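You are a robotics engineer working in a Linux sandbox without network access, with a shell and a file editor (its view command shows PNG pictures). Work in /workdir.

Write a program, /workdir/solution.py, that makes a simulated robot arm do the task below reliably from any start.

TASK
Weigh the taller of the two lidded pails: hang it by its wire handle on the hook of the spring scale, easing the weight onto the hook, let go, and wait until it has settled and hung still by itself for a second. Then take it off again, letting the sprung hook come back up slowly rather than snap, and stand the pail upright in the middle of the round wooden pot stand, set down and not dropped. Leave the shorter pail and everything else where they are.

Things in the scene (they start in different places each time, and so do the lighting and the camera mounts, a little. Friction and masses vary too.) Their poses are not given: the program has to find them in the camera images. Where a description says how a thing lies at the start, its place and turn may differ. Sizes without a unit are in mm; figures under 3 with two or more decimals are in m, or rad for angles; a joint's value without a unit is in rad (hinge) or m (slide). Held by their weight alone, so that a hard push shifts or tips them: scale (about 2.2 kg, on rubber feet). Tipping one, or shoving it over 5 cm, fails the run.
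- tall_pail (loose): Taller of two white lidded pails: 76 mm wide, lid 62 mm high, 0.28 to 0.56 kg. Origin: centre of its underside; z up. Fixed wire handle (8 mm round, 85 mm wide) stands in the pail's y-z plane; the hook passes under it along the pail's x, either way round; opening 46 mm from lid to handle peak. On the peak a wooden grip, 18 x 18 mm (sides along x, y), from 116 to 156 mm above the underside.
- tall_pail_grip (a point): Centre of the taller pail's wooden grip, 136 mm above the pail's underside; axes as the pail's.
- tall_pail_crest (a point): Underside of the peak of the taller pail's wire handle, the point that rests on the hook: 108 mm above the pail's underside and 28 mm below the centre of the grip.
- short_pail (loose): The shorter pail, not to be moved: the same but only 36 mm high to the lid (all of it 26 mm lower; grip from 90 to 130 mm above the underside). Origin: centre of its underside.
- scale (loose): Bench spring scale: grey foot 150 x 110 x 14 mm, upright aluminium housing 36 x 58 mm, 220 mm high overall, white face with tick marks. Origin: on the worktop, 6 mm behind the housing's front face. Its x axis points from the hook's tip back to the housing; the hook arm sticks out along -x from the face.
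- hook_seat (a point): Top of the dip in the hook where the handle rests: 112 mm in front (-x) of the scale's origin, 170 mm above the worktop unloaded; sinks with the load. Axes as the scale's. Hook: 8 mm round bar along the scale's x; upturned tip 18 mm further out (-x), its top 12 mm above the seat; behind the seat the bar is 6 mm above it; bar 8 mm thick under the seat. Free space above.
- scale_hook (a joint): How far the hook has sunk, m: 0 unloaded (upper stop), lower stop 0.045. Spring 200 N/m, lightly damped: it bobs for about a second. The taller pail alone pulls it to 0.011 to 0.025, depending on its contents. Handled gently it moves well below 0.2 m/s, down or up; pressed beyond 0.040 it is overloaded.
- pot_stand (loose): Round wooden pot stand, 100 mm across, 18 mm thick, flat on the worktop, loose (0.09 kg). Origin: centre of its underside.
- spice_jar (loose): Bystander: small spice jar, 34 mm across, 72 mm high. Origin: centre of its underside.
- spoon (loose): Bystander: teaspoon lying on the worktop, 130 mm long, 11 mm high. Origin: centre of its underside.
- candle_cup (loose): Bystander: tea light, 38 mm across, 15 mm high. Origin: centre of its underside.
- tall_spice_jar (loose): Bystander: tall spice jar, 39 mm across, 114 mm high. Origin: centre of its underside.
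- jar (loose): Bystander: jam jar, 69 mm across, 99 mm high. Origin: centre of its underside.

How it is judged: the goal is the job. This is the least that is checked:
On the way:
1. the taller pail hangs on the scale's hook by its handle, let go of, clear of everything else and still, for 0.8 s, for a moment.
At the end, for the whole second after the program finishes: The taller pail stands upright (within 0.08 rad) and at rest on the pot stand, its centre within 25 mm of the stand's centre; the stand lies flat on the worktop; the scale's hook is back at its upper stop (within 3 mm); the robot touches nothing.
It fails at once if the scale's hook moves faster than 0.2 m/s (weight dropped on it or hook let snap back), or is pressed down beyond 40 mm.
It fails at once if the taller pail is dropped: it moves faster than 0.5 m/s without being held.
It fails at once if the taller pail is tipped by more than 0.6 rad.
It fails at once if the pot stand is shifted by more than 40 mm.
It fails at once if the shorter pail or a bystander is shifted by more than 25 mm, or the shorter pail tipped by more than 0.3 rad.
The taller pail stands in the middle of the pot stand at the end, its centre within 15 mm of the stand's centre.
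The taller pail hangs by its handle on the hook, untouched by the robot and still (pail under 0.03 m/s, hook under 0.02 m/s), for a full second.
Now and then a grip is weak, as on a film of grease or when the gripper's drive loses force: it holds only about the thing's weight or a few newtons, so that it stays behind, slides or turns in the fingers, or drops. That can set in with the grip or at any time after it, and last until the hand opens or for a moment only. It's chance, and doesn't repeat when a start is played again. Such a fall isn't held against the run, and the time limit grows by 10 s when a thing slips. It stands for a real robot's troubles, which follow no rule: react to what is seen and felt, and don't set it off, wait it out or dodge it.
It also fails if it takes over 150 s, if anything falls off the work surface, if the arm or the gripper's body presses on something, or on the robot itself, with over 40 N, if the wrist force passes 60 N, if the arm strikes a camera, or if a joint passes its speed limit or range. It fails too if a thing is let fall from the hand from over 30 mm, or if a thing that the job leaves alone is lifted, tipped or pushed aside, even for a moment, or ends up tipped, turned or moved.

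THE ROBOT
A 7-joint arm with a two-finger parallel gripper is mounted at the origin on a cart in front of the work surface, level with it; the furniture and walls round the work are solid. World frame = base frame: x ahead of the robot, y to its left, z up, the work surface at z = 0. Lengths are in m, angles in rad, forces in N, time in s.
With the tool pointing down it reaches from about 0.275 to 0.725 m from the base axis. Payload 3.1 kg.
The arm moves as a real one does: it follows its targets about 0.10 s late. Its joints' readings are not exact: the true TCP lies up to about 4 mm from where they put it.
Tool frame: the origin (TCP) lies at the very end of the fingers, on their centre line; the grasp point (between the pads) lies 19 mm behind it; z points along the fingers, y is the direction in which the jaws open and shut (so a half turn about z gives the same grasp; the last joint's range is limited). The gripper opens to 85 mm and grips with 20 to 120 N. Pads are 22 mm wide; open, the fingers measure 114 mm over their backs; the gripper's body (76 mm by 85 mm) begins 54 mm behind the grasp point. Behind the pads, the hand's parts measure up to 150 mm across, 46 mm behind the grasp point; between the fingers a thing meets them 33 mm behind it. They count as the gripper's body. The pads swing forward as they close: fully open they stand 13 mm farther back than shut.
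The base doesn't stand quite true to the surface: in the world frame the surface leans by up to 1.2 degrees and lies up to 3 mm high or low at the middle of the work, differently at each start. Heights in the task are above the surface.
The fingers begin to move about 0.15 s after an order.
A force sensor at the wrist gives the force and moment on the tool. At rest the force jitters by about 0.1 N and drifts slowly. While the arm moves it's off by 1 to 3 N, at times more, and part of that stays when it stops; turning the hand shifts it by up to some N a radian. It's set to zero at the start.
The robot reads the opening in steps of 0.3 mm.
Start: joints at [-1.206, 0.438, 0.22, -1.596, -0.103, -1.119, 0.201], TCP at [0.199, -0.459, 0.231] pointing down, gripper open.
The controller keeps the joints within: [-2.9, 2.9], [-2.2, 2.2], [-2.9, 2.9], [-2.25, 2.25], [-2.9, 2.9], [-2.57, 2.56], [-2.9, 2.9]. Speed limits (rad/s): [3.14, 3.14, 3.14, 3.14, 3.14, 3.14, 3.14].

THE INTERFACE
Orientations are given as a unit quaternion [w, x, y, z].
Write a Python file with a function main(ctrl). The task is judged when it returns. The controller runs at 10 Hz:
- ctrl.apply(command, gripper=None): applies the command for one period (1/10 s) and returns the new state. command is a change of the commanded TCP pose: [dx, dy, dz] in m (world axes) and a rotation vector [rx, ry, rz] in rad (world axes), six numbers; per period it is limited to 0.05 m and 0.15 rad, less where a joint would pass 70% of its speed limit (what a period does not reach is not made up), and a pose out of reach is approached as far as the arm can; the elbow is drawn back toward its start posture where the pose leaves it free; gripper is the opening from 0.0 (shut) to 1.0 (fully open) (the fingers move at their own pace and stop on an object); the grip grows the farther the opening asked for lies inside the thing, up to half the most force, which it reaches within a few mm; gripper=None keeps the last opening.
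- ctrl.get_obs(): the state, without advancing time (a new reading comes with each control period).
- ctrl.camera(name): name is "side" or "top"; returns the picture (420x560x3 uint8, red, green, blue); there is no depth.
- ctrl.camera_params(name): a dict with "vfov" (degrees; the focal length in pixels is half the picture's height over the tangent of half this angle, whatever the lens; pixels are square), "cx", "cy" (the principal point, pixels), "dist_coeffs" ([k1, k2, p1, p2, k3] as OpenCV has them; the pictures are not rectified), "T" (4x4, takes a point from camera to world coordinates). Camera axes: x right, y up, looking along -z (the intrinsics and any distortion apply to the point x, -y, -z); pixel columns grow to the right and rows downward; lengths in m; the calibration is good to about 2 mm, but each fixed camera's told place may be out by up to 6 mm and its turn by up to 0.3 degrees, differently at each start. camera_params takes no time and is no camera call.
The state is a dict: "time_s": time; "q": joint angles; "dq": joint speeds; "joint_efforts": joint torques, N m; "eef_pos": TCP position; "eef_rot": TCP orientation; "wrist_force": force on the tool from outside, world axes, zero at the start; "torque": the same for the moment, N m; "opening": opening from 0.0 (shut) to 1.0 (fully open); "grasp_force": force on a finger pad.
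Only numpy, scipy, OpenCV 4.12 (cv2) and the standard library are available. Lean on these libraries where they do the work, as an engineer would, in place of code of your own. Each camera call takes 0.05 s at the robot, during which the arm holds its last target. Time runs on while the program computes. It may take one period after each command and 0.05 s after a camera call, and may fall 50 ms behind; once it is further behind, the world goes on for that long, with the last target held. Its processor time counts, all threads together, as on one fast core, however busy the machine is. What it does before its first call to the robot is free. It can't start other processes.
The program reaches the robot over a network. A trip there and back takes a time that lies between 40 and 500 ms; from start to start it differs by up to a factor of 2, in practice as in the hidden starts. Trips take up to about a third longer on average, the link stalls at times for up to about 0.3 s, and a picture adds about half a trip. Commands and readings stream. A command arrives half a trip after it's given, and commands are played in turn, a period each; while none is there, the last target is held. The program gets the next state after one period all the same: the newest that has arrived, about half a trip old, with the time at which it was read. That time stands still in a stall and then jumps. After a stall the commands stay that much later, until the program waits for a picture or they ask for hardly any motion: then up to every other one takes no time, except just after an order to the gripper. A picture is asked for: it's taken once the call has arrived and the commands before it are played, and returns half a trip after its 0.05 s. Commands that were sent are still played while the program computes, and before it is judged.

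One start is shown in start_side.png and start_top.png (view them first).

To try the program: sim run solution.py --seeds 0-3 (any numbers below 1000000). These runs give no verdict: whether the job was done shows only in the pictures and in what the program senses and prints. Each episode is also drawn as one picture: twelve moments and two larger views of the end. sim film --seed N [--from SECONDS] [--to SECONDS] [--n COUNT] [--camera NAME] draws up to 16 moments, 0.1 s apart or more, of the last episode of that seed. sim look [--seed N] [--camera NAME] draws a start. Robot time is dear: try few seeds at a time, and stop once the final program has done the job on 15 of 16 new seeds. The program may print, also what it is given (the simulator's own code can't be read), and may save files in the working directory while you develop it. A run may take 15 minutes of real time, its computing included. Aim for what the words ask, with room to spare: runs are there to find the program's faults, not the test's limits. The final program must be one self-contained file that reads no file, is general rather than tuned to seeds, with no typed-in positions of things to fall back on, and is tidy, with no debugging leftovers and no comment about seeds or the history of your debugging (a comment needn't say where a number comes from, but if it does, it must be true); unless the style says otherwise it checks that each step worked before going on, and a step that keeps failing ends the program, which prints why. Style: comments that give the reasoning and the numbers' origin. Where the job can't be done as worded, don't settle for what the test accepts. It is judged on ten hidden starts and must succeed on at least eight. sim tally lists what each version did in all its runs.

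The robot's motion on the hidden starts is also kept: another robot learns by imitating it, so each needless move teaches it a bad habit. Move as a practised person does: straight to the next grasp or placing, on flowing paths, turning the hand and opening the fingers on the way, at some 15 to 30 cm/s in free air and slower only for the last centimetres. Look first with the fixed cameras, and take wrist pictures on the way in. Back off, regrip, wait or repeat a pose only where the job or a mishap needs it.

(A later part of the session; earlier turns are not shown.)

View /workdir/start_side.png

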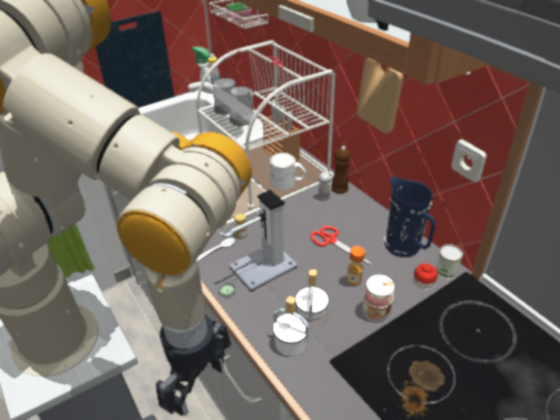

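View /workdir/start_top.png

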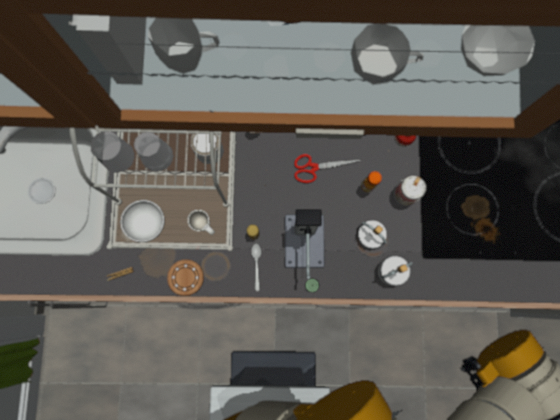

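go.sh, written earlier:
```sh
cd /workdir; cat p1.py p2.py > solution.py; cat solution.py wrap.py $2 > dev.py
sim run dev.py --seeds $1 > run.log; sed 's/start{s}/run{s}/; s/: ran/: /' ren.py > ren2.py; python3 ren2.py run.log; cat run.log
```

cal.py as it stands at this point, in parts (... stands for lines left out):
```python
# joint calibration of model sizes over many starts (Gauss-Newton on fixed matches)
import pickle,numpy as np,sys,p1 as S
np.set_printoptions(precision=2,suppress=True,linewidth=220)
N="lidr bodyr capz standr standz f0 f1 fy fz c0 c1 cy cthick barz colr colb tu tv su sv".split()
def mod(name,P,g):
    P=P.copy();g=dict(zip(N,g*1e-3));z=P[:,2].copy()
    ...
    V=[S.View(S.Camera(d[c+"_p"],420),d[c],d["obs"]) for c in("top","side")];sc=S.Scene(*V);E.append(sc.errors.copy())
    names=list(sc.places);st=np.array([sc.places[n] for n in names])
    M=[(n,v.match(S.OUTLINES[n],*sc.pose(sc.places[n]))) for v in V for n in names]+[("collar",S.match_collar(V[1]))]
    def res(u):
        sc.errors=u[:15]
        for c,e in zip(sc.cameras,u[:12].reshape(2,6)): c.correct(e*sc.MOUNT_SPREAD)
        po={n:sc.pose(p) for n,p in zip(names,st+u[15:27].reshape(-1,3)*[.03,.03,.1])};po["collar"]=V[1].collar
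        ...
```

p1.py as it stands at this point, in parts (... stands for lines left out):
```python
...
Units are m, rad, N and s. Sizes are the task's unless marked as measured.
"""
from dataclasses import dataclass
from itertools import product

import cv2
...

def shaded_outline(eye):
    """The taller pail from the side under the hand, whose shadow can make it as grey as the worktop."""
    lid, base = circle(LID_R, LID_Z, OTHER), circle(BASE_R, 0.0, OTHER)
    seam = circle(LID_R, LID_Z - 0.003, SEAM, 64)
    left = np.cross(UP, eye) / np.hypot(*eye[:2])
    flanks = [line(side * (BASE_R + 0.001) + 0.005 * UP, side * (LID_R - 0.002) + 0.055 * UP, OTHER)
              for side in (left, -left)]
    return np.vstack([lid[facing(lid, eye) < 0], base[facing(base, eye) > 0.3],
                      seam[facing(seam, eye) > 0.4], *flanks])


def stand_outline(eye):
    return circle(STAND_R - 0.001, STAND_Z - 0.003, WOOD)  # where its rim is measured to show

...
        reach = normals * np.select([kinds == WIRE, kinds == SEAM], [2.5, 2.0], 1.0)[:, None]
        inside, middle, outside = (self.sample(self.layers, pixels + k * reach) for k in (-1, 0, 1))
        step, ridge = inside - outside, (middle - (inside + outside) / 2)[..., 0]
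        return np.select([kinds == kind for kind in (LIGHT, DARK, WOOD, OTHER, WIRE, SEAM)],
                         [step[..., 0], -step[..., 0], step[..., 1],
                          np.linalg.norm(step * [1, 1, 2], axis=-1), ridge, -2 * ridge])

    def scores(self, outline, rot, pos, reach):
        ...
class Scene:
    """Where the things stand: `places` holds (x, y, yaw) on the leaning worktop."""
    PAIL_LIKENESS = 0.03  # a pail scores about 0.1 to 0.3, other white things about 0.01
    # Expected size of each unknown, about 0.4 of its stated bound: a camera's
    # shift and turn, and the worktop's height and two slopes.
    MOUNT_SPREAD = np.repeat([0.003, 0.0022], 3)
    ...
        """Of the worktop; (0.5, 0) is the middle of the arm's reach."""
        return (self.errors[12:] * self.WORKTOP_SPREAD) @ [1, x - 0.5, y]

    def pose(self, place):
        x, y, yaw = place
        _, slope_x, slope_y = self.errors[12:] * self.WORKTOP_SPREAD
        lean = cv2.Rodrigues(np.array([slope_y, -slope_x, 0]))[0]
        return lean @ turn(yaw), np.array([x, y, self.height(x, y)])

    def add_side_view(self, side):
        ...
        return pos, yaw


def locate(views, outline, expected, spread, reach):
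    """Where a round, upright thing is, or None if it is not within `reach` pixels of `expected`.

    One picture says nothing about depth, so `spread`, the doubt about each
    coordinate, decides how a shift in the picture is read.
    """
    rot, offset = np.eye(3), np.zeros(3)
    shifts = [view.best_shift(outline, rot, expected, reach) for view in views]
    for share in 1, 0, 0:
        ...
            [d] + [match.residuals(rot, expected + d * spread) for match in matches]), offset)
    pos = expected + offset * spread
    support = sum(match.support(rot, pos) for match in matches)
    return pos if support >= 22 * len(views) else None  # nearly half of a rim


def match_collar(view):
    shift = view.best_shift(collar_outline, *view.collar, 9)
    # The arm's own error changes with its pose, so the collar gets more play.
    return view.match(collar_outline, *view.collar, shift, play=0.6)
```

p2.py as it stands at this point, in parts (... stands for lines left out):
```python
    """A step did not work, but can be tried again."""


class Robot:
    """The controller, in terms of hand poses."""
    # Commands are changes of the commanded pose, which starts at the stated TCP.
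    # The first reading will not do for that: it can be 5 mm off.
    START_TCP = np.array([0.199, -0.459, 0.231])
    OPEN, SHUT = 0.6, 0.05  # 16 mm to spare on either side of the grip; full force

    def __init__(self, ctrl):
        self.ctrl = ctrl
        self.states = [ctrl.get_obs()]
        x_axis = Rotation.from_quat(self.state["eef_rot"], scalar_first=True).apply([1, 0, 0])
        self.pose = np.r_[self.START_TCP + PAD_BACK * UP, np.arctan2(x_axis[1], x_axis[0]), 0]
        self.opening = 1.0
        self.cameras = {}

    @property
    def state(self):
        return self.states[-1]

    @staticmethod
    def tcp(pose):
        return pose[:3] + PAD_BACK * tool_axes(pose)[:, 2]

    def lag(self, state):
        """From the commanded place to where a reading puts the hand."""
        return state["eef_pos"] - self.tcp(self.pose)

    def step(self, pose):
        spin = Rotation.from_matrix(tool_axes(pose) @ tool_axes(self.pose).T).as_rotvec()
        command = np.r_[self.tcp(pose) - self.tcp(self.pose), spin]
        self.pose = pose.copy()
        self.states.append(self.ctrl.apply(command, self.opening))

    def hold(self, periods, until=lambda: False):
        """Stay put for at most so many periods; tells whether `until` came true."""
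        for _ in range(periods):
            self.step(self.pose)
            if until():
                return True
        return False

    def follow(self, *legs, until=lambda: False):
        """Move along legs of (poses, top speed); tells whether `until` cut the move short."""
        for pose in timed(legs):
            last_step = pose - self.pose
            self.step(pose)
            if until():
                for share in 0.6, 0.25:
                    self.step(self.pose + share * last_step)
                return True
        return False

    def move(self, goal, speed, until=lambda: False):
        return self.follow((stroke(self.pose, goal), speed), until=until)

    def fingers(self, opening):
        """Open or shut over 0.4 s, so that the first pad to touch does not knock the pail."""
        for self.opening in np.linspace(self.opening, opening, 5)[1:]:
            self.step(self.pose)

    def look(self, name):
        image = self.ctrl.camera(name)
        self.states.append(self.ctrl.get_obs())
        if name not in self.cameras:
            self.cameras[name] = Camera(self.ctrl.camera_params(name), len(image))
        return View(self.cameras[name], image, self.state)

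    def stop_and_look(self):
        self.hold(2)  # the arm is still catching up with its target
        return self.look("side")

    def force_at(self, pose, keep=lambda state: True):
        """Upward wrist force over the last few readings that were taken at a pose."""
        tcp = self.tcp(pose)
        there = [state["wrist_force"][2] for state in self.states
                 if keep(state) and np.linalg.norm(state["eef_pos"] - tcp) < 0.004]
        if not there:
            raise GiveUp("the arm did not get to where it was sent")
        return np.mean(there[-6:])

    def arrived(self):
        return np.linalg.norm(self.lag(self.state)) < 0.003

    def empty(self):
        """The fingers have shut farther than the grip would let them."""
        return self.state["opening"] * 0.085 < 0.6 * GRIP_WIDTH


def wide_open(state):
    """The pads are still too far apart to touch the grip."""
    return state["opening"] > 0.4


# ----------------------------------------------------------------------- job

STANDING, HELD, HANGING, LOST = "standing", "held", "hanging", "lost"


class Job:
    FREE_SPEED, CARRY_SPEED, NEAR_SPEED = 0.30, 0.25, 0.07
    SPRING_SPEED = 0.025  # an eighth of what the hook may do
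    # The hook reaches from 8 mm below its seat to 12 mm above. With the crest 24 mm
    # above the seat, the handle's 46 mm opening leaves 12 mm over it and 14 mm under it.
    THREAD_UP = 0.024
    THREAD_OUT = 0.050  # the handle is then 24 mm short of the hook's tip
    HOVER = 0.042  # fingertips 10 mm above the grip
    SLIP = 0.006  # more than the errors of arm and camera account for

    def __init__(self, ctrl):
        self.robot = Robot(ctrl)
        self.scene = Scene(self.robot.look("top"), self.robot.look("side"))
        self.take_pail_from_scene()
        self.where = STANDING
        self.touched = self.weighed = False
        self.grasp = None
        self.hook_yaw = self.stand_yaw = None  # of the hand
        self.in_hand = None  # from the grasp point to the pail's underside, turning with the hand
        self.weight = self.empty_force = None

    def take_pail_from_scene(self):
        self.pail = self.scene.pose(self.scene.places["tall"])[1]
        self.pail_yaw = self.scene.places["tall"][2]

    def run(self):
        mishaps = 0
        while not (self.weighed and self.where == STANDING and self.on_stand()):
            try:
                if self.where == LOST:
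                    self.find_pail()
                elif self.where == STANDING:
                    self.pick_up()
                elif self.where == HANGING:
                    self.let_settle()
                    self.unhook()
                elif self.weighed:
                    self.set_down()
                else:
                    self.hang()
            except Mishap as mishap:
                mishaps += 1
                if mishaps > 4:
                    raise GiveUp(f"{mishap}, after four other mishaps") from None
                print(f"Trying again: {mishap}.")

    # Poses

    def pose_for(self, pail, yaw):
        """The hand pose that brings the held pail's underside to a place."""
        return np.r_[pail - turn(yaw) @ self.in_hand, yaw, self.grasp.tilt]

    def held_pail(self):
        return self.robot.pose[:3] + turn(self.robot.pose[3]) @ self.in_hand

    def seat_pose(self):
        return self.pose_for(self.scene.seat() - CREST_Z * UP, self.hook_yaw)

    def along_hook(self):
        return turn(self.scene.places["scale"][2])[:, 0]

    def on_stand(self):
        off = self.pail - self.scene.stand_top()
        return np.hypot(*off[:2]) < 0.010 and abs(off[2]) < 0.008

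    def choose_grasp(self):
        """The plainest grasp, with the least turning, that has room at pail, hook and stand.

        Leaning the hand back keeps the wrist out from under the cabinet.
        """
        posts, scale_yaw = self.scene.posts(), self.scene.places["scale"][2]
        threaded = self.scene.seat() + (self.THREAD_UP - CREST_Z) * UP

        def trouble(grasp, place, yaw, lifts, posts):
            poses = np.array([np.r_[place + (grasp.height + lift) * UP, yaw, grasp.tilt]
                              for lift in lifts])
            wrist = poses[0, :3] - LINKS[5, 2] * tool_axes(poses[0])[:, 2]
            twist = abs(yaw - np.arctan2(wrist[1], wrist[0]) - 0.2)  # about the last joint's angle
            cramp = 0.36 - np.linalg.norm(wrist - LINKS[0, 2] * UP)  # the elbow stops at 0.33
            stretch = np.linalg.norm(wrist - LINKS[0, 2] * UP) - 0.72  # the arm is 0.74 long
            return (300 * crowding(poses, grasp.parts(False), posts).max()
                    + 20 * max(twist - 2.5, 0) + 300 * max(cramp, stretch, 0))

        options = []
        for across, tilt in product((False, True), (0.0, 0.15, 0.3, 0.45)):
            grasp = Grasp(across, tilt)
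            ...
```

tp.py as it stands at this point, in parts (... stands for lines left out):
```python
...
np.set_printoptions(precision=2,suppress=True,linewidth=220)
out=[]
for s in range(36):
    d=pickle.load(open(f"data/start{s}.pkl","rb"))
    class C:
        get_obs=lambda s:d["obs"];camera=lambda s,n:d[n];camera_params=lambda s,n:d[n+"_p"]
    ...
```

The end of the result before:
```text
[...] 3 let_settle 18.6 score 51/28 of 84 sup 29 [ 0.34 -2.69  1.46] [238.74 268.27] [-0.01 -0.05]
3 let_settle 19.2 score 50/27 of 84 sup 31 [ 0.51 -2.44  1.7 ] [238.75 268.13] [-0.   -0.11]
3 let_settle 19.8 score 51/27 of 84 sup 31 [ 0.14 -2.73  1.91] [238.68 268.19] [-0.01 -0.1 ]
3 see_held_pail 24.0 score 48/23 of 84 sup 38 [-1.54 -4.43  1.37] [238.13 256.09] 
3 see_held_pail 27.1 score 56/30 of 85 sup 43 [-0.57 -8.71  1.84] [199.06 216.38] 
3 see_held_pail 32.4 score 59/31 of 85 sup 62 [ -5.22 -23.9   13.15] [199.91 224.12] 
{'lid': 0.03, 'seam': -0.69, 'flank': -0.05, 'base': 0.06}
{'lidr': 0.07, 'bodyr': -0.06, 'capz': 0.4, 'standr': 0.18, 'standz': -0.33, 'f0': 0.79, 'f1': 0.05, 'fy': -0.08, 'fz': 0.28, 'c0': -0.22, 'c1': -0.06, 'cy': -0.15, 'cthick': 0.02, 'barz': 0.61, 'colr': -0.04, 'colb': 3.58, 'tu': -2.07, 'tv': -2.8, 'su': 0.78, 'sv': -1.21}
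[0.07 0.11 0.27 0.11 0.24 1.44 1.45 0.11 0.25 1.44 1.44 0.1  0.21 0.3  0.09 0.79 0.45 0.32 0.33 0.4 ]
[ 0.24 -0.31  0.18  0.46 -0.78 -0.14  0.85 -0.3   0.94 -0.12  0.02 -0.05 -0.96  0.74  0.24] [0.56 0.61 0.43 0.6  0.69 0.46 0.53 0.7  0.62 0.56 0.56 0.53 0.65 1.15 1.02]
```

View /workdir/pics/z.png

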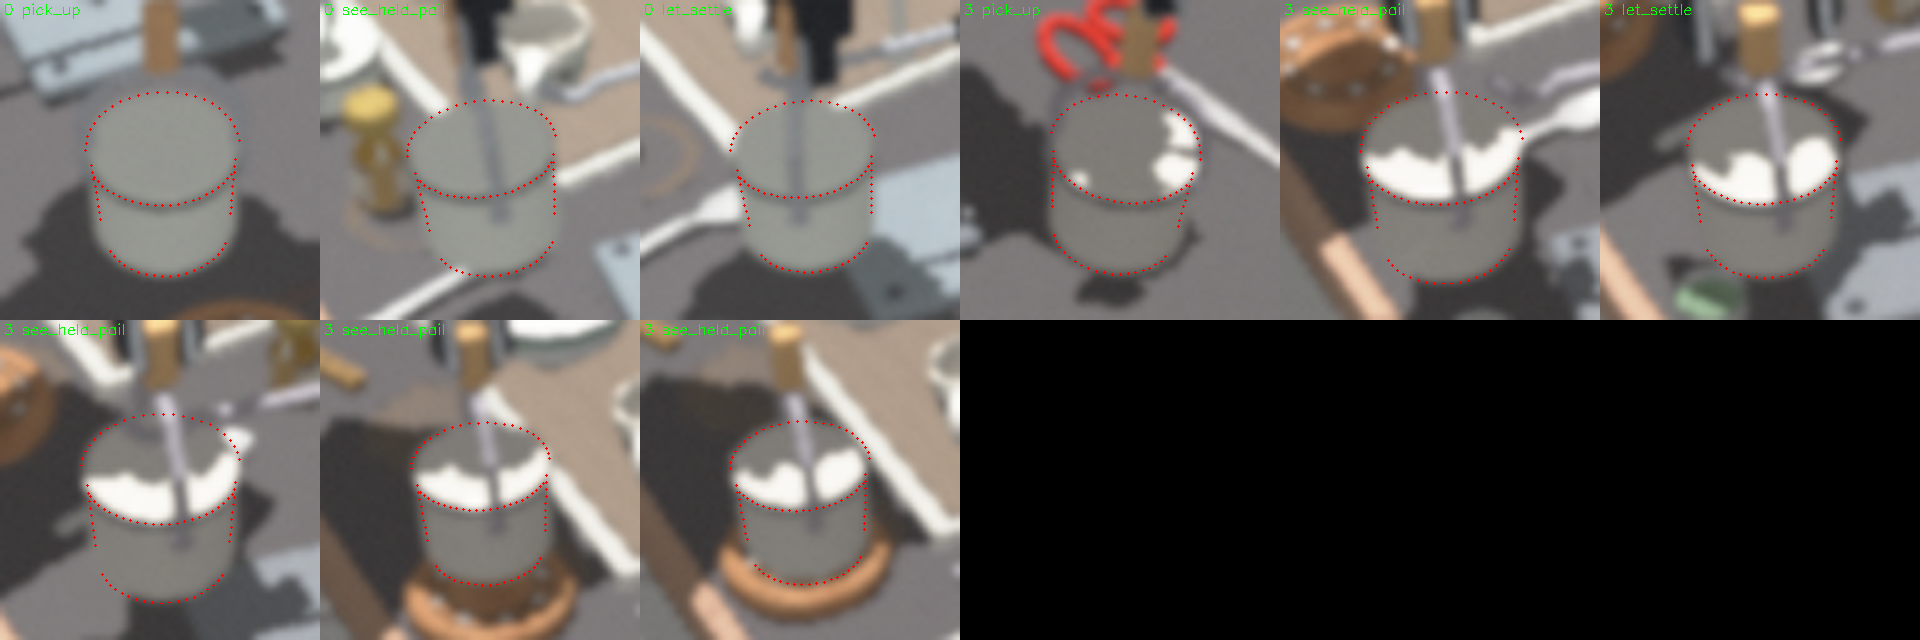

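```bash
cd /workdir; python3 - <<'E'
s=open("cal.py").read().replace('tu tv su sv"','tf sf tk sk tu tv su sv"')
s=s.replace("    def res(u):\n","    F=[c.matrix[0,0] for c in sc.cameras];K=[c.distortion[0] for c in sc.cameras]\n    def res(u):\n        for i,c in enumerate(sc.cameras): c.matrix[0,0]=c.matrix[1,1]=F[i]*(1+.002*u[-8+i]);c.distortion[0]=K[i]+.01*u[-6+i]\n")
s+='''
pickle.dump((H,b,N),open("data/H.pkl","wb"))
for keep in ("","tf sf","tk sk","tu tv su sv","tf sf tu tv su sv","tf sf tk sk tu tv su sv"):
    i=[k for k,n in enumerate(N) if k<16 or n in keep.split()];x=-np.linalg.solve(H[np.ix_(i,i)],b[i]);print(keep,"| gain %.0f"%(-x@b[i]),{N[k]:round(float(v),1) for k,v in zip(i,x)})
'''
open("cal.py","w").write(s)
E
OMP_NUM_THREADS=1 python3 cal.py 36
```

```text
{'lidr': 0.24, 'bodyr': 0.08, 'capz': 1.36, 'standr': 0.39, 'standz': -0.33, 'f0': 0.32, 'f1': 0.48, 'fy': 0.25, 'fz': 0.02, 'c0': -0.18, 'c1': 0.17, 'cy': 0.01, 'cthick': 0.18, 'barz': 1.22, 'colr': -0.05, 'colb': 2.9, 'tf': -2.78, 'sf': -3.59, 'tk': 0.73, 'sk': 4.15, 'tu': -1.89, 'tv': -2.95, 'su': 1.0, 'sv': -1.69}
[0.11 0.18 0.43 0.15 0.25 1.45 1.46 0.17 0.29 1.44 1.45 0.12 0.21 0.38 0.13 0.98 1.16 1.16 0.72 0.83 0.53 0.38 0.37 0.46]
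[ 0.24 -0.31  0.18  0.46 -0.78 -0.14  0.85 -0.3   0.94 -0.12  0.02 -0.05 -0.96  0.74  0.24] [0.56 0.61 0.43 0.6  0.69 0.46 0.53 0.7  0.62 0.56 0.56 0.53 0.65 1.15 1.02]
 | gain 139 {'lidr': -0.0, 'bodyr': -0.3, 'capz': -0.3, 'standr': 0.0, 'standz': -0.1, 'f0': 0.6, 'f1': -0.6, 'fy': -0.2, 'fz': 0.5, 'c0': -0.3, 'c1': -0.2, 'cy': -0.2, 'cthick': 0.1, 'barz': 0.1, 'colr': 0.1, 'colb': 0.6}
tf sf | gain 150 {'lidr': -0.0, 'bodyr': -0.3, 'capz': 0.1, 'standr': 0.0, 'standz': -0.2, 'f0': 0.6, 'f1': -0.6, 'fy': -0.2, 'fz': 0.8, 'c0': -0.2, 'c1': -0.2, 'cy': -0.2, 'cthick': 0.1, 'barz': 0.4, 'colr': 0.1, 'colb': 0.2, 'tf': 0.6, 'sf': -0.9}
tk sk | gain 170 {'lidr': -0.1, 'bodyr': -0.5, 'capz': -0.5, 'standr': -0.0, 'standz': 0.0, 'f0': 0.6, 'f1': -0.6, 'fy': -0.2, 'fz': 0.3, 'c0': -0.3, 'c1': -0.2, 'cy': -0.2, 'cthick': 0.1, 'barz': -0.2, 'colr': -0.2, 'colb': 1.2, 'tk': 1.1, 'sk': 4.3}
tu tv su sv | gain 224 {'lidr': 0.1, 'bodyr': -0.1, 'capz': 0.4, 'standr': 0.2, 'standz': -0.3, 'f0': 0.8, 'f1': 0.0, 'fy': -0.1, 'fz': 0.3, 'c0': -0.2, 'c1': -0.1, 'cy': -0.1, 'cthick': 0.0, 'barz': 0.6, 'colr': -0.0, 'colb': 3.6, 'tu': -2.1, 'tv': -2.8, 'su': 0.8, 'sv': -1.2}
tf sf tu tv su sv | gain 236 {'lidr': 0.3, 'bodyr': 0.4, 'capz': 1.5, 'standr': 0.5, 'standz': -0.5, 'f0': 0.3, 'f1': 0.7, 'fy': 0.3, 'fz': -0.1, 'c0': -0.2, 'c1': 0.3, 'cy': 0.1, 'cthick': 0.1, 'barz': 1.4, 'colr': 0.2, 'colb': 2.6, 'tf': -3.7, 'sf': -3.7, 'tu': -2.0, 'tv': -3.3, 'su': 1.2, 'sv': -1.6}
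tf sf tk sk tu tv su sv | gain 261 {'lidr': 0.2, 'bodyr': 0.1, 'capz': 1.4, 'standr': 0.4, 'standz': -0.3, 'f0': 0.3, 'f1': 0.5, 'fy': 0.2, 'fz': 0.0, 'c0': -0.2, 'c1': 0.2, 'cy': 0.0, 'cthick': 0.2, 'barz': 1.2, 'colr': -0.0, 'colb': 2.9, 'tf': -2.8, 'sf': -3.6, 'tk': 0.7, 'sk': 4.2, 'tu': -1.9, 'tv': -2.9, 'su': 1.0, 'sv': -1.7}
```

```bash
cd /workdir; python3 - <<'E'
s=open("p1.py").read()
a=s.index("    lid, base = circle(LID_R, LID_Z, OTHER)");b=s.index("def stand_outline")
s=s[:a]+'''    lid, base = circle(LID_R, LID_Z, OTHER), circle(BASE_R, 0.0, OTHER)
    lid[facing(lid, eye) > 0.3, 6] = LIGHT  # against the dark seam under its near rim
    seam = circle(LID_R, LID_Z - 0.005, SEAM)
    left = np.cross(UP, eye) / np.hypot(*eye[:2])
    return np.vstack([lid, base[facing(base, eye) > 0.3], seam[facing(seam, eye) > 0.4],
                      line(0.0355 * left + 0.005 * UP, 0.0375 * left + 0.05 * UP, OTHER),
                      line(-0.0375 * left + 0.05 * UP, -0.0355 * left + 0.005 * UP, OTHER)])


'''+s[b:]
s=s.replace("ridge, -2 * ridge])","ridge, 2 * groove])").replace("        return np.select([kinds == kind","        groove = (np.minimum(inside, outside) - middle)[..., 0]\n        return np.select([kinds == kind")
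s=s.replace('''    def pose(self, place):
        x, y, yaw = place
        _, slope_x, slope_y = self.errors[12:] * self.WORKTOP_SPREAD
        lean = cv2.Rodrigues(np.array([slope_y, -slope_x, 0]))[0]
        return lean @ turn''','''    def lean(self):
        """Rotation from upright in the arm's frame to upright on the worktop."""
        _, slope_x, slope_y = self.errors[12:] * self.WORKTOP_SPREAD
        return cv2.Rodrigues(np.array([slope_y, -slope_x, 0]))[0]

    def pose(self, place):
        x, y, yaw = place
        return self.lean() @ turn''')
a=s.index("\ndef locate(");b=s.index("\ndef match_collar")
body="\n".join(("    "+l if l else l) for l in s[a+1:b].split("\n")).replace("locate(views","locate(self, views").replace("rot, offset = np.eye(3),","rot, offset = self.lean(),").replace("  # nearly half of a rim","  # clutter does not give so much")
s=s[:a]+body+s[b:]
s=s.replace("= locate(","= self.locate(")
open("p1.py","w").write(s)

s=open("p2.py").read()
s=s[:s.index("class Robot:")]+'''class Robot:
    """The controller, in terms of hand poses."""
    # Commands are changes of the commanded pose, which starts at the stated TCP.
    # The first reading will not do for that: it can be 5 mm off.
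    START_TCP = np.array([0.199, -0.459, 0.231])
    STROKE = 0.085
    OPEN, SHUT = 0.6, 0.05  # 16 mm to spare on either side of the grip; full force

    def __init__(self, ctrl):
        self.ctrl = ctrl
        self.states = [ctrl.get_obs()]
        x_axis = Rotation.from_quat(self.state["eef_rot"], scalar_first=True).apply([1, 0, 0])
        self.pose = np.r_[self.START_TCP + PAD_BACK * UP, np.arctan2(x_axis[1], x_axis[0]), 0]
        self.sent = self.START_TCP, tool_axes(self.pose)
        self.lean = np.eye(3)  # applied to every orientation
        self.opening = 1.0
        self.cameras = {}

    @property
    def state(self):
        return self.states[-1]

    @property
    def gap(self):
        return self.state["opening"] * self.STROKE

    def tcp(self, pose):
        return pose[:3] + PAD_BACK * self.lean @ tool_axes(pose)[:, 2]

    def read_place(self):
        """The grasp point by the latest reading."""
        return self.pose[:3] + self.state["eef_pos"] - self.tcp(self.pose)

    def arrived(self):
        return np.linalg.norm(self.read_place() - self.pose[:3]) < 0.003

    def empty(self):
        """The fingers have shut farther than the grip would let them."""
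        return self.gap < 0.6 * GRIP_WIDTH

    def force_at(self, pose, least_opening=0.0):
        """Upward wrist force during the last stay at a pose."""
        def there(state):
            return (state["opening"] >= least_opening
                    and np.linalg.norm(state["eef_pos"] - tcp) < 0.004)

        tcp = self.tcp(pose)
        for found, states in groupby(reversed(self.states), there):
            if found:
                return np.median([state["wrist_force"][2] for state in states][:10])
        raise GiveUp("the arm did not get to where it was sent")

    def step(self, pose):
        tcp, axes = self.tcp(pose), self.lean @ tool_axes(pose)
        command = np.r_[tcp - self.sent[0], Rotation.from_matrix(axes @ self.sent[1].T).as_rotvec()]
        self.pose, self.sent = pose.copy(), (tcp, axes)
        self.states.append(self.ctrl.apply(command, self.opening))

    def hold(self, periods, until=lambda: False):
        """Stay put for at most so many periods; tells whether `until` came true."""
        for _ in range(periods):
            if until():
                return True
            self.step(self.pose)
        return until()

    def follow(self, *legs, until=lambda: False):
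        """Move along legs of (poses, top speed); tells whether `until` cut the move short."""
        for pose in timed(legs):
            stride = pose - self.pose
            self.step(pose)
            if until():
                while np.linalg.norm(stride[:3]) > 0.008:  # too fast to stop dead
                    stride = stride / 2
                    self.step(self.pose + stride)
                return True
        return False

    def move(self, goal, speed, until=lambda: False):
        return self.follow((stroke(self.pose, goal), speed), until=until)

    def fingers(self, openings):
        """Ask for these openings, a period each."""
        for opening in openings:
            self.opening = opening
            self.step(self.pose)

    def look(self, name):
        image = self.ctrl.camera(name)
        self.states.append(self.ctrl.get_obs())
        if name not in self.cameras:
            self.cameras[name] = Camera(self.ctrl.camera_params(name), len(image))
        return View(self.cameras[name], image, self.state)

    def stop_and_look(self):
        self.hold(2)  # the arm is still catching up with its target
        return self.look("side")


# ----------------------------------------------------------------------- job

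STANDING, HELD, HANGING, LOST = "standing", "held", "hanging", "lost"


class Job:
    FREE_SPEED, CARRY_SPEED, NEAR_SPEED = 0.30, 0.25, 0.07
    SPRING_SPEED = 0.025  # an eighth of what the hook may do
    TOUCH_SPEED = 0.004  # the arm presses with 9 N per mm that it overruns a contact
    # The hook reaches from 8 mm below its seat to 12 mm above. With the crest 24 mm
    # above the seat, the handle's 46 mm opening leaves 12 mm over it and 14 mm under it.
    THREAD_UP = 0.024
    THREAD_OUT = 0.050  # the handle is then 24 mm short of the hook's tip
    HOVER = 0.042  # fingertips 10 mm above the grip
    SLIP = 0.006  # more than the errors of arm and camera account for
    PRELOAD = 0.5  # of the spring, as the stated masses and sags imply

    def __init__(self, ctrl):
        self.robot = Robot(ctrl)
        self.scene = Scene(self.robot.look("top"), self.robot.look("side"))
        self.take_over_scene()
        self.where, self.weighed = STANDING, False
        self.grasp = None
        self.hook_yaw = self.stand_yaw = None  # of the hand
        self.in_hand = None  # from the grasp point to the pail's underside, turning with the hand
        self.way_out = None  # how the next carry begins: a straight shift, then a heading
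        self.weight = self.empty_force = None

    def take_over_scene(self):
        self.pail = self.scene.pose(self.scene.places["tall"])[1]
        self.pail_yaw = self.scene.places["tall"][2]
        # A pail held square to the arm's base, not plumb, would swing when let go.
        self.robot.lean = self.scene.lean()

    def run(self):
        self.make_sure_of_pail()
        mishaps = 0
        while not (self.weighed and self.where == STANDING and self.on_stand()):
            try:
                if self.where == LOST:
                    self.find_pail()
                elif self.where == STANDING:
                    self.pick_up()
                elif self.where == HANGING:
                    self.let_settle()
                    self.unhook()
                elif self.weighed:
                    self.set_down()
                else:
                    self.hang()
            except Mishap as mishap:
                mishaps += 1
                if mishaps > 4:
                    raise GiveUp(f"{mishap}, after four other mishaps") from None
                print(f"Trying again: {mishap}.")

    # Poses

    def frame(self, yaw):
        return self.robot.lean @ turn(yaw)

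    def pose_for(self, pail, yaw):
        """The hand pose that brings the held pail's underside to a place."""
        return np.r_[pail - self.frame(yaw) @ self.in_hand, yaw, self.grasp.tilt]

    def hooked(self, sag=0.0):
        """The pail's underside when its handle lies in the hook's seat."""
        return self.scene.seat() - (CREST_Z + sag) * self.robot.lean[:, 2]

    def seat_pose(self):
        return self.pose_for(self.hooked(), self.hook_yaw)

    def along_hook(self):
        return self.frame(self.scene.places["scale"][2])[:, 0]

    def sag(self):
        return (self.weight - self.PRELOAD) / SPRING

    def on_stand(self):
        off = self.pail - self.scene.stand_top()
        return np.hypot(*off[:2]) < 0.010 and abs(off[2]) < 0.008

'''+s[s.index("    def choose_grasp"):s.index("    # Moves")].replace("self.scene.seat() + (self.THREAD_UP - CREST_Z) * UP","self.hooked(-self.THREAD_UP)")+'''    # Moves

    def path_to(self, goal):
        """The path of the empty hand to a pose that it comes down on."""
        pail = (*self.pail[:2], 0, self.pail[2] + GRIP_TOP_Z, 0.013)
        return plan_path(self.robot.pose, np.zeros(3), goal, -0.02 * UP, self.grasp.parts(False),
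                         np.vstack([self.scene.posts(), pail]), 0.0)

    def take_hold(self, yaw):
        """Bring the open hand down over the grip, unless it is there already, and shut it."""
        robot = self.robot
        self.in_hand = -self.grasp.height * UP
        goal = self.pose_for(self.pail, yaw)
        hover = shifted(goal, self.HOVER * UP)
        robot.opening = robot.OPEN
        if np.hypot(*(goal - robot.pose)[:2]) > 0.03:
            robot.follow((self.path_to(hover), self.FREE_SPEED), (stroke(hover, goal), self.NEAR_SPEED))
        elif np.linalg.norm(goal - robot.pose) > 0.006:
            robot.move(goal, self.NEAR_SPEED)
        # The jaws centre the grip between them, and leave it as it is otherwise.
        self.in_hand = (self.pail - robot.pose[:3]) @ self.frame(yaw) * [1, 0, 1]
        # Not in one go, so that the first pad to touch does not knock the pail.
        robot.fingers([0.5, 0.4, 0.32, 0.26, 0.21, robot.SHUT])
        robot.hold(20, until=lambda: robot.gap < 1.3 * GRIP_WIDTH)
        firm = robot.hold(8, until=lambda: robot.state["grasp_force"] > 15)
        if robot.empty() or robot.gap > 1.3 * GRIP_WIDTH:
            self.lose("the fingers missed the grip")
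        if not firm:
            self.lose("the fingers do not press")
        self.empty_force = robot.force_at(robot.pose, least_opening=0.33)

    def carry(self, goal, arrive):
        """Take the pail to a pose, keeping it over the worktop where that can be done."""
        robot = self.robot
        shift, heading = self.way_out
        start = shifted(robot.pose, shift)
        path = plan_path(start, heading, goal, arrive, self.grasp.parts(True), self.scene.posts(),
                         EDGE_X + LID_R)
        legs = [(stroke(robot.pose, start), 2 * self.NEAR_SPEED)] if shift.any() else []
        robot.follow(*legs, (path, self.CARRY_SPEED), until=robot.empty)
        self.check_hold()

    def lose(self, why):
        self.where = LOST
        raise Mishap(why)

    def check_hold(self):
        if self.robot.empty():
            self.lose("the pail slipped out of the hand")

    def carried(self):
        """The share of the pail's weight, in N, that is on the hand by the latest reading."""
        return self.empty_force - self.robot.state["wrist_force"][2]

    def see_held_pail(self):
        """Measure how the pail sits in the hand; returns how far it has slid down."""
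        robot = self.robot
        for _ in range(3):
            view = robot.stop_and_look()
            self.check_hold()
            frame = self.frame(robot.pose[3])
            expected = robot.read_place() + frame @ self.in_hand
            # From the side, lower looks like nearer. A small shift is taken as sideways
            # error, and only one too large for that as a slip.
            seen = self.scene.locate([view], shaded_outline, expected, [0.002, 0.002, 0.02], 13)
            if seen is not None and expected[2] - seen[2] < self.SLIP:
                print("DBG slip", (expected[2] - seen[2]) * 1000)
                seen = self.scene.locate([view], shaded_outline, expected, [0.002, 0.002, 0.001], 6)
            if seen is not None:
                self.in_hand = self.in_hand + (seen - expected) @ frame
                return expected[2] - seen[2]
        raise GiveUp("the pail is not to be seen upright in the hand")

    # Steps

    def make_sure_of_pail(self):
        """If the arm hid both pails from the side camera, look again from over the likelier one."""
        if self.scene.lead < Scene.CLEAR_LEAD:
            yaw = self.choose_grasp()
            over = shifted(self.pose_for(self.pail, yaw), self.HOVER * UP)
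            self.robot.follow((self.path_to(over), self.FREE_SPEED))
            self.scene.add_side_view(self.robot.stop_and_look())
            self.take_over_scene()

    def pick_up(self):
        """Lift the pail just clear and feel its weight."""
        robot = self.robot
        self.take_hold(self.choose_grasp())
        robot.move(shifted(robot.pose, 0.012 * UP), self.NEAR_SPEED)
        robot.hold(20, until=robot.arrived)
        self.weight = self.carried()
        if robot.empty() or self.weight < 1.4:  # half of the lightest pail
            self.lose("the pail stayed behind")
        self.where, self.way_out = HELD, (np.zeros(3), 0.03 * UP)

    def hang(self):
        robot, along = self.robot, self.along_hook()
        lifted, up = robot.pose, self.THREAD_UP * UP
        self.carry(shifted(self.seat_pose(), up - self.THREAD_OUT * along), 0.01 * along)
        slid = self.see_held_pail()
        looked, seat = robot.pose, self.seat_pose()
        lined_up = shifted(seat, up - 0.7 * self.THREAD_OUT * along)
        robot.follow((stroke(looked, lined_up), self.NEAR_SPEED),
                     (stroke(lined_up, shifted(seat, up)), self.NEAR_SPEED), until=robot.empty)
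        self.check_hold()
        # Travel and turning shift the force sensor's zero, so the weight is taken from
        # the first lift, unless the pail slid and may not have left the worktop then.
        print("DBG W", self.empty_force - robot.force_at(looked), self.empty_force - robot.force_at(lifted))
        self.weight = self.empty_force - robot.force_at(looked if slid > 0.010 else lifted)
        self.empty_force = robot.force_at(looked) + self.weight
        self.ease_onto_hook()

    def ease_onto_hook(self):
        """Lower the pail until the spring bears all of it, then let go.

        However late it is, a reading with the spring partly loaded tells at which
        height that will be.
        """
        robot = self.robot
        seat_z, top_z = self.seat_pose()[2], robot.pose[2]
        goal, guesses = seat_z - self.sag(), []
        for _ in range(70):
            stride = PERIOD * self.SPRING_SPEED * (2 if robot.pose[2] > seat_z + 0.008 else 1)
            to_go = np.clip(goal, seat_z - 0.032, top_z) - robot.pose[2]  # 8 mm short of overload
            robot.step(shifted(robot.pose, np.clip(0.6 * to_go, -stride, stride) * UP))
            self.check_hold()
            read_z = robot.read_place()[2]
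            if self.carried() < self.weight - 1.2:  # more than the sensor errs in a slow move
                guesses.append(read_z - self.carried() / SPRING)
            else:
                goal, guesses = seat_z - self.sag(), []
            if len(guesses) >= 3:
                goal = np.median(guesses[-5:])
                if abs(goal - robot.pose[2]) < 0.001 and abs(goal - read_z) < 0.004:
                    break
        else:
            raise GiveUp("the hook did not take the pail's weight")
        print("DBG hook z", (goal - seat_z + self.sag()) * 1000)
        # The pads part by 1 mm a period at first: if the pail is not quite plumb, it
        # leans after one of them instead of starting to swing.
        robot.fingers([*(robot.gap + np.arange(-0.001, 0.0065, 0.001)) / robot.STROKE, 0.4, robot.OPEN])
        self.pail, self.where = self.hooked(self.sag()), HANGING

    def let_settle(self):
        """Watch the hanging pail until it has stayed in one place for well over a second."""
        robot = self.robot
        seen = []
        for count in range(30):
            robot.hold(2 - count % 3)  # uneven gaps, lest the pictures keep step with a swing
            view = robot.look("side")
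            place = self.scene.locate([view], shaded_outline, self.pail, [0.002, 0.002, 0.002], 10)
            if place is None:
                self.lose("the pail is not on the hook")
            now, pixel = view.state["time_s"], view.camera.project(place)
            print("DBG hang %.2f" % now, (place - self.pail) * 1000, pixel, "%.2f" % self.carried())
            # A swing at the speed that just counts as still spans 1 px or more.
            seen.append((now, pixel))
            while max(np.linalg.norm(pixel - other) for _, other in seen) > 0.45:
                seen.pop(0)
            if self.weighed or (len(seen) >= 3 and now - seen[0][0] > 1.3 and count >= DBG_N):
                self.pail, self.weighed = place, True
                return
        raise GiveUp("the pail does not come to rest on the hook")

    def unhook(self):
        """Lift so slowly that the hook follows the handle up to its stop."""
        def slipping():
            due = min(SPRING * (robot.read_place()[2] - start_z), self.weight)
            return robot.empty() or self.carried() < due - 1.7

        robot = self.robot
        self.take_hold(self.hook_yaw)
        start_z = robot.pose[2]
        rise = self.seat_pose()[2] + self.THREAD_UP - start_z
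        stopped = robot.move(shifted(robot.pose, rise * UP), self.SPRING_SPEED, until=slipping)
        if self.see_held_pail() > self.SLIP or stopped:
            self.ease_onto_hook()
            raise Mishap("the pail slid in the fingers")
        along = self.along_hook()
        self.where, self.way_out = HELD, (-0.8 * self.THREAD_OUT * along, -0.015 * along)

    def set_down(self):
        robot, top = self.robot, self.scene.stand_top()
        self.carry(self.pose_for(top + 0.028 * UP, self.stand_yaw), -0.02 * UP)
        doubt = 0.009 if self.see_held_pail() > self.SLIP else 0.004  # about the pail's height
        loaded, down = robot.force_at(robot.pose), self.pose_for(top, self.stand_yaw)
        near = shifted(down, doubt * UP)
        landed = robot.follow(
            (stroke(robot.pose, near), self.NEAR_SPEED),
            (stroke(near, shifted(down, -0.015 * UP)), self.TOUCH_SPEED),
            until=lambda: robot.state["wrist_force"][2] - loaded > 2.2)  # most of the lightest pail
        self.check_hold()
        if not landed:
            raise GiveUp("the pail did not meet the pot stand")
        print("DBG touch", (robot.read_place() - down[:3]) * 1000)
        # The commands have run on past the contact: take that back while letting go.
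        robot.opening = robot.OPEN
        robot.step(np.r_[robot.pose[:2], robot.read_place()[2], robot.pose[3:]])
        robot.hold(2)
        robot.move(shifted(robot.pose, self.HOVER * UP), 2 * self.NEAR_SPEED)
        seen = self.scene.locate([robot.look("side")], shaded_outline, top, [0.01, 0.01, 0], 10)
        if seen is None:
            self.lose("the pail is not to be seen on the pot stand")
        print("DBG final", (seen - top) * 1000)
        self.pail, self.where = seen, STANDING
        self.pail_yaw = self.grasp.yaw(robot.pose[3], 0.0)

    def find_pail(self):
        """After a slip: see whether the pail is right under the hand, or else draw back and search."""
        robot, scene = self.robot, self.scene
        robot.fingers([robot.OPEN] * 3)
        view = robot.stop_and_look()
        x, y = robot.pose[:2]
        rests = [(HANGING, self.hooked(0.018), [0.002, 0.002, 0.007]),  # the middle of the stated sags
                 (STANDING, scene.stand_top(), [0.01, 0.01, 0]),
                 (STANDING, np.array([x, y, scene.height(x, y)]), [0.01, 0.01, 0])]
        for where, rest, spread in rests:
            fall = robot.pose[2] - self.grasp.height - rest[2]
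            # After a longer fall a standing pail may have turned, which only the top camera sees.
            if np.hypot(x - rest[0], y - rest[1]) < 0.012 and (where == HANGING or fall < 0.035):
                seen = scene.locate([view], shaded_outline, rest, spread, 5)
                if seen is not None:
                    self.pail, self.where = seen, where
                    self.pail_yaw = self.grasp.yaw(robot.pose[3], 0.0)
                    return
        # In front of the worktop the arm is out of both cameras' way.
        clear = np.array([EDGE_X - 0.06, y, 0.29, robot.pose[3], 0.0])
        robot.follow((plan_path(robot.pose, 0.04 * UP, clear, np.zeros(3), self.grasp.parts(False),
                                scene.posts(), 0.0), self.CARRY_SPEED))
        side = robot.stop_and_look()
        self.pail, self.pail_yaw = scene.find_pail_again(robot.look("top"), side)
        hanging = np.linalg.norm(self.pail - self.hooked(0.018)) < 0.02
        self.where = HANGING if hanging else STANDING


DBG_N = 8


'''+s[s.index("def main("):]
open("p2.py","w").write(s)
E
sed -i 's/import product/import groupby, product/; s/^    # Expected size of each unknown/    CLEAR_LEAD = 5  # one pail in the side camera'"'"'s sight gives 15 or more\n&/' p1.py; sed -i 's/reach_for/path_to/' tp.py
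OMP_NUM_THREADS=1 python3 - <<'E'
import pickle,numpy as np,p1 as S
for s in range(36):
    d=pickle.load(open(f"data/start{s}.pkl","rb"))
    sc=S.Scene(*[S.View(S.Camera(d[c+"_p"],420),d[c],d["obs"]) for c in("top","side")]);print(s,int(sc.lead),sc.places["tall"][:2].round(2),end="; ")
E
bash go.sh 0-3
```

```text
0 31 [ 0.52 -0.16]; 1 34 [0.46 0.3 ]; 2 58 [ 0.48 -0.32]; 3 75 [ 0.67 -0.21]; 4 34 [0.46 0.22]; 5 19 [ 0.54 -0.27]; 6 33 [0.48 0.3 ]; 7 68 [ 0.57 -0.34]; 8 29 [0.44 0.17]; 9 37 [0.48 0.31]; 10 60 [ 0.68 -0.19]; 11 38 [ 0.64 -0.25]; 12 19 [0.44 0.24]; 13 38 [0.45 0.29]; 14 43 [ 0.48 -0.35]; 15 28 [ 0.53 -0.24]; 16 32 [0.46 0.15]; 17 33 [ 0.57 -0.33]; 18 71 [ 0.59 -0.33]; 19 30 [0.43 0.28]; 20 35 [ 0.44 -0.39]; 21 59 [ 0.49 -0.27]; 22 38 [ 0.47 -0.21]; 23 37 [ 0.65 -0.23]; 24 39 [0.45 0.19]; 25 54 [ 0.55 -0.21]; 26 34 [ 0.58 -0.25]; 27 25 [0.49 0.29]; 28 61 [ 0.58 -0.22]; 29 31 [ 0.61 -0.21]; 30 32 [0.48 0.29]; 31 45 [ 0.53 -0.28]; 32 62 [ 0.52 -0.22]; 33 59 [ 0.59 -0.27]; 34 25 [ 0.54 -0.3 ]; 35 30 [0.44 0.28]; seed 0: ran (34.86 s, 0.84 s of it while the program computed)
  peaks (forces smoothed over 0.04 s; joint_speed as a share of its limit): {'wrist_N': 24.45, 'joint_speed': 0.37}
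  printed:
    0.384769
      1.0-  8.1 pick_up in_hand [ 0.  0. -0.] W 5.03
    DBG slip -2.1440418887695714
     10.5- 11.3 see_held_pail in_hand [-1.74  2.98  0.5 ] W 5.03
    DBG W 5.163202723812544 5.018072800144706
    DBG hook z 1.464155275933323
     12.4- 15.2 ease_onto_hook in_hand [-1.74  2.98  0.5 ] W 5.02
    DBG hang 16.07 [-0.2  -0.86 -1.2 ] [240.32 238.72] -0.34
    DBG hang 16.76 [-0.16 -0.88 -1.16] [240.34 238.71] -0.20
    DBG hang 17.36 [-0.15 -0.9  -1.18] [240.34 238.72] -0.16
    DBG hang 18.20 [-0.18 -0.89 -1.22] [240.33 238.73] -0.13
    DBG hang 18.89 [-0.21 -0.89 -1.27] [240.32 238.75] -0.34
    DBG hang 19.50 [-0.2  -0.91 -1.2 ] [240.33 238.73] -0.18
    DBG hang 20.32 [-0.13 -0.92 -1.21] [240.35 238.73] -0.12
    DBG hang 21.03 [-0.14 -0.95 -1.29] [240.36 238.75] -0.17
    DBG hang 21.59 [-0.25 -0.9  -1.29] [240.31 238.76] -0.06
     15.2- 21.6 let_settle in_hand [-1.74  2.98  0.5 ] W 5.02
    DBG slip -1.1272446494749038
     25.2- 26.1 see_held_pail in_hand [-1.19  1.04 -2.89] W 5.02
     21.6- 26.1 unhook in_hand [-1.19  1.04 -2.89] W 5.02
    DBG slip 1.3247551923525198
     28.4- 29.5 see_held_pail in_hand [-3.56  0.85 -3.11] W 5.02
    DBG touch [-0.26  0.18  1.14]
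    DBG final [0.34 0.02 0.  ]
     26.1- 33.4 set_down in_hand [-3.56  0.85 -3.11] W 5.02
    The pail is weighed and stands on the pot stand.
seed 1: ran (33.13 s, 0.82 s of it while the program computed)
  peaks (forces smoothed over 0.04 s; joint_speed as a share of its limit): {'wrist_N': 22.13, 'joint_speed': 0.19}
  printed:
    0.407449
      0.9-  8.1 pick_up in_hand [ 0.  0. -0.] W 3.19
    DBG slip 2.2429670691801324
     10.7- 11.5 see_held_pail in_hand [-1.86 -0.58 -0.42] W 3.19
    DBG W 3.8851213559798405 4.113992421198039
    DBG hook z 3.4865381149441315
     12.6- 15.1 ease_onto_hook in_hand [-1.86 -0.58 -0.42] W 4.11
    DBG hang 15.93 [ 1.47 -0.5   0.12] [237.87 255.17] 0.40
    DBG hang 16.57 [ 1.27 -0.39  0.23] [237.78 255.14] 0.21
    DBG hang 17.10 [ 0.98 -0.33  0.15] [237.68 255.19] 0.12
    DBG hang 17.86 [ 0.99 -0.34  0.15] [237.68 255.2 ] 0.17
    DBG hang 18.52 [ 1.07 -0.36  0.11] [237.71 255.2 ] -0.15
    DBG hang 19.04 [ 1.2  -0.36  0.24] [237.75 255.14] 0.28
    DBG hang 19.77 [ 1.01 -0.33  0.15] [237.69 255.19] 0.44
    DBG hang 20.48 [ 0.99 -0.33  0.16] [237.68 255.19] 0.34
    DBG hang 20.97 [ 1.06 -0.37  0.07] [237.71 255.21] 0.09
     15.1- 21.0 let_settle in_hand [-1.86 -0.58 -0.42] W 4.11
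    DBG slip -0.24763176043982038
     24.2- 25.0 see_held_pail in_hand [-0.2  -1.13 -3.82] W 4.11
     21.0- 25.0 unhook in_hand [-0.2  -1.13 -3.82] W 4.11
    DBG slip -1.1985578471457523
     27.0- 27.8 see_held_pail in_hand [ 0.52 -1.2  -3.66] W 4.11
    DBG touch [-0.12  0.19  0.32]
    DBG final [-1.81 -0.61  0.  ]
     25.0- 31.6 set_down in_hand [ 0.52 -1.2  -3.66] W 4.11
    The pail is weighed and stands on the pot stand.
seed 2: ran (31.53 s, 0.83 s of it while the program computed)
  peaks (forces smoothed over 0.04 s; joint_speed as a share of its limit): {'wrist_N': 19.11, 'joint_speed': 0.26}
  printed:
    0.365262
      0.9-  6.1 pick_up in_hand [ 0.  0. -0.] W 4.14
    DBG slip -1.8457675669048823
      8.1-  8.8 see_held_pail in_hand [-0.29  0.8   0.38] W 4.14
    DBG W 4.742555704646946 4.842887504494328
    DBG hook z 1.3367375733025662
     10.0- 12.7 ease_onto_hook in_hand [-0.29  0.8   0.38] W 4.84
    DBG hang 13.43 [-0.18  0.1   0.96] [249.4  277.53] 0.12
    DBG hang 14.05 [-0.4  -0.05  0.8 ] [249.36 277.64] -0.04
    DBG hang 14.54 [-0.23  0.14  1.04] [249.38 277.5 ] 0.25
    DBG hang 15.24 [-0.25  0.1   1.06] [249.38 277.51] 0.22
    DBG hang 15.82 [-0.2   0.1   1.06] [249.39 277.5 ] 0.02
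    DBG hang 16.32 [-0.25  0.11  1.06] [249.37 277.51] 0.08
    DBG hang 17.07 [-0.26  0.12  1.09] [249.37 277.5 ] 0.49
    DBG hang 17.68 [-0.26  0.12  1.06] [249.37 277.51] 0.51
    DBG hang 18.23 [-0.25  0.09  1.06] [249.38 277.51] 0.23
     12.7- 18.2 let_settle in_hand [-0.29  0.8   0.38] W 4.84
    DBG slip -2.8402552452118366
     21.5- 22.3 see_held_pail in_hand [-0.05  1.93  0.04] W 4.84
     18.2- 22.3 unhook in_hand [-0.05  1.93  0.04] W 4.84
    DBG slip -2.5526611173420783
     24.9- 25.7 see_held_pail in_hand [1.29 4.52 0.72] W 4.84
    DBG touch [-0.56 -0.24 -2.42]
    DBG final [ 0.05 -3.62  0.  ]
     22.3- 30.1 set_down in_hand [1.29 4.52 0.72] W 4.84
    The pail is weighed and stands on the pot stand.
seed 3: ran (34.28 s, 0.9 s of it while the program computed)
  peaks (forces smoothed over 0.04 s; joint_speed as a share of its limit): {'wrist_N': 23.08, 'joint_speed': 0.33}
  printed:
    0.357161
      1.0-  7.3 pick_up in_hand [ 0.  0. -0.] W 4.48
    DBG slip 1.051260605482454
      9.7- 10.5 see_held_pail in_hand [ 1.26  0.96 -0.22] W 4.48
    DBG W 4.997799611556049 4.805957108051783
    DBG hook z 3.8995618610959646
     11.6- 14.3 ease_onto_hook in_hand [ 1.26  0.96 -0.22] W 4.81
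    DBG hang 15.28 [-0.92  0.06 -0.26] [239.97 268.12] 0.03
    DBG hang 16.04 [-1.06  0.07 -0.27] [239.92 268.14] -0.22
    DBG hang 16.68 [-1.06 -0.07 -0.47] [239.94 268.23] -0.12
    DBG hang 17.58 [-1.04 -0.15 -0.49] [239.97 268.25] -0.21
    DBG hang 18.33 [-1.   -0.14 -0.49] [239.98 268.24] -0.47
    DBG hang 18.98 [-1.02 -0.11 -0.49] [239.97 268.24] -0.36
    DBG hang 19.81 [-1.02 -0.14 -0.53] [239.97 268.25] -0.33
    DBG hang 20.59 [-1.01 -0.13 -0.48] [239.98 268.24] -0.05
    DBG hang 21.30 [-1.03 -0.14 -0.5 ] [239.97 268.25] -0.20
     14.3- 21.3 let_settle in_hand [ 1.26  0.96 -0.22] W 4.81
    DBG slip 1.1342566204503997
     24.7- 25.6 see_held_pail in_hand [ 2.02  0.05 -4.18] W 4.81
     21.3- 25.6 unhook in_hand [ 2.02  0.05 -4.18] W 4.81
    DBG slip 0.3978636782887429
     27.9- 28.7 see_held_pail in_hand [ 2.36  0.9  -4.31] W 4.81
    DBG touch [ 0.16  0.04 -0.09]
    DBG final [ 0.81 -3.37  0.  ]
     25.6- 32.8 set_down in_hand [ 2.36  0.9  -4.31] W 4.81
    The pail is weighed and stands on the pot stand.
seed 0 drawn, picture: /workdir/pics/film_43_0.png
seed 1 drawn, picture: /workdir/pics/film_43_1.png
seed 2 drawn, picture: /workdir/pics/film_43_2.png
seed 3 drawn, picture: /workdir/pics/film_43_3.png
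4 run
```

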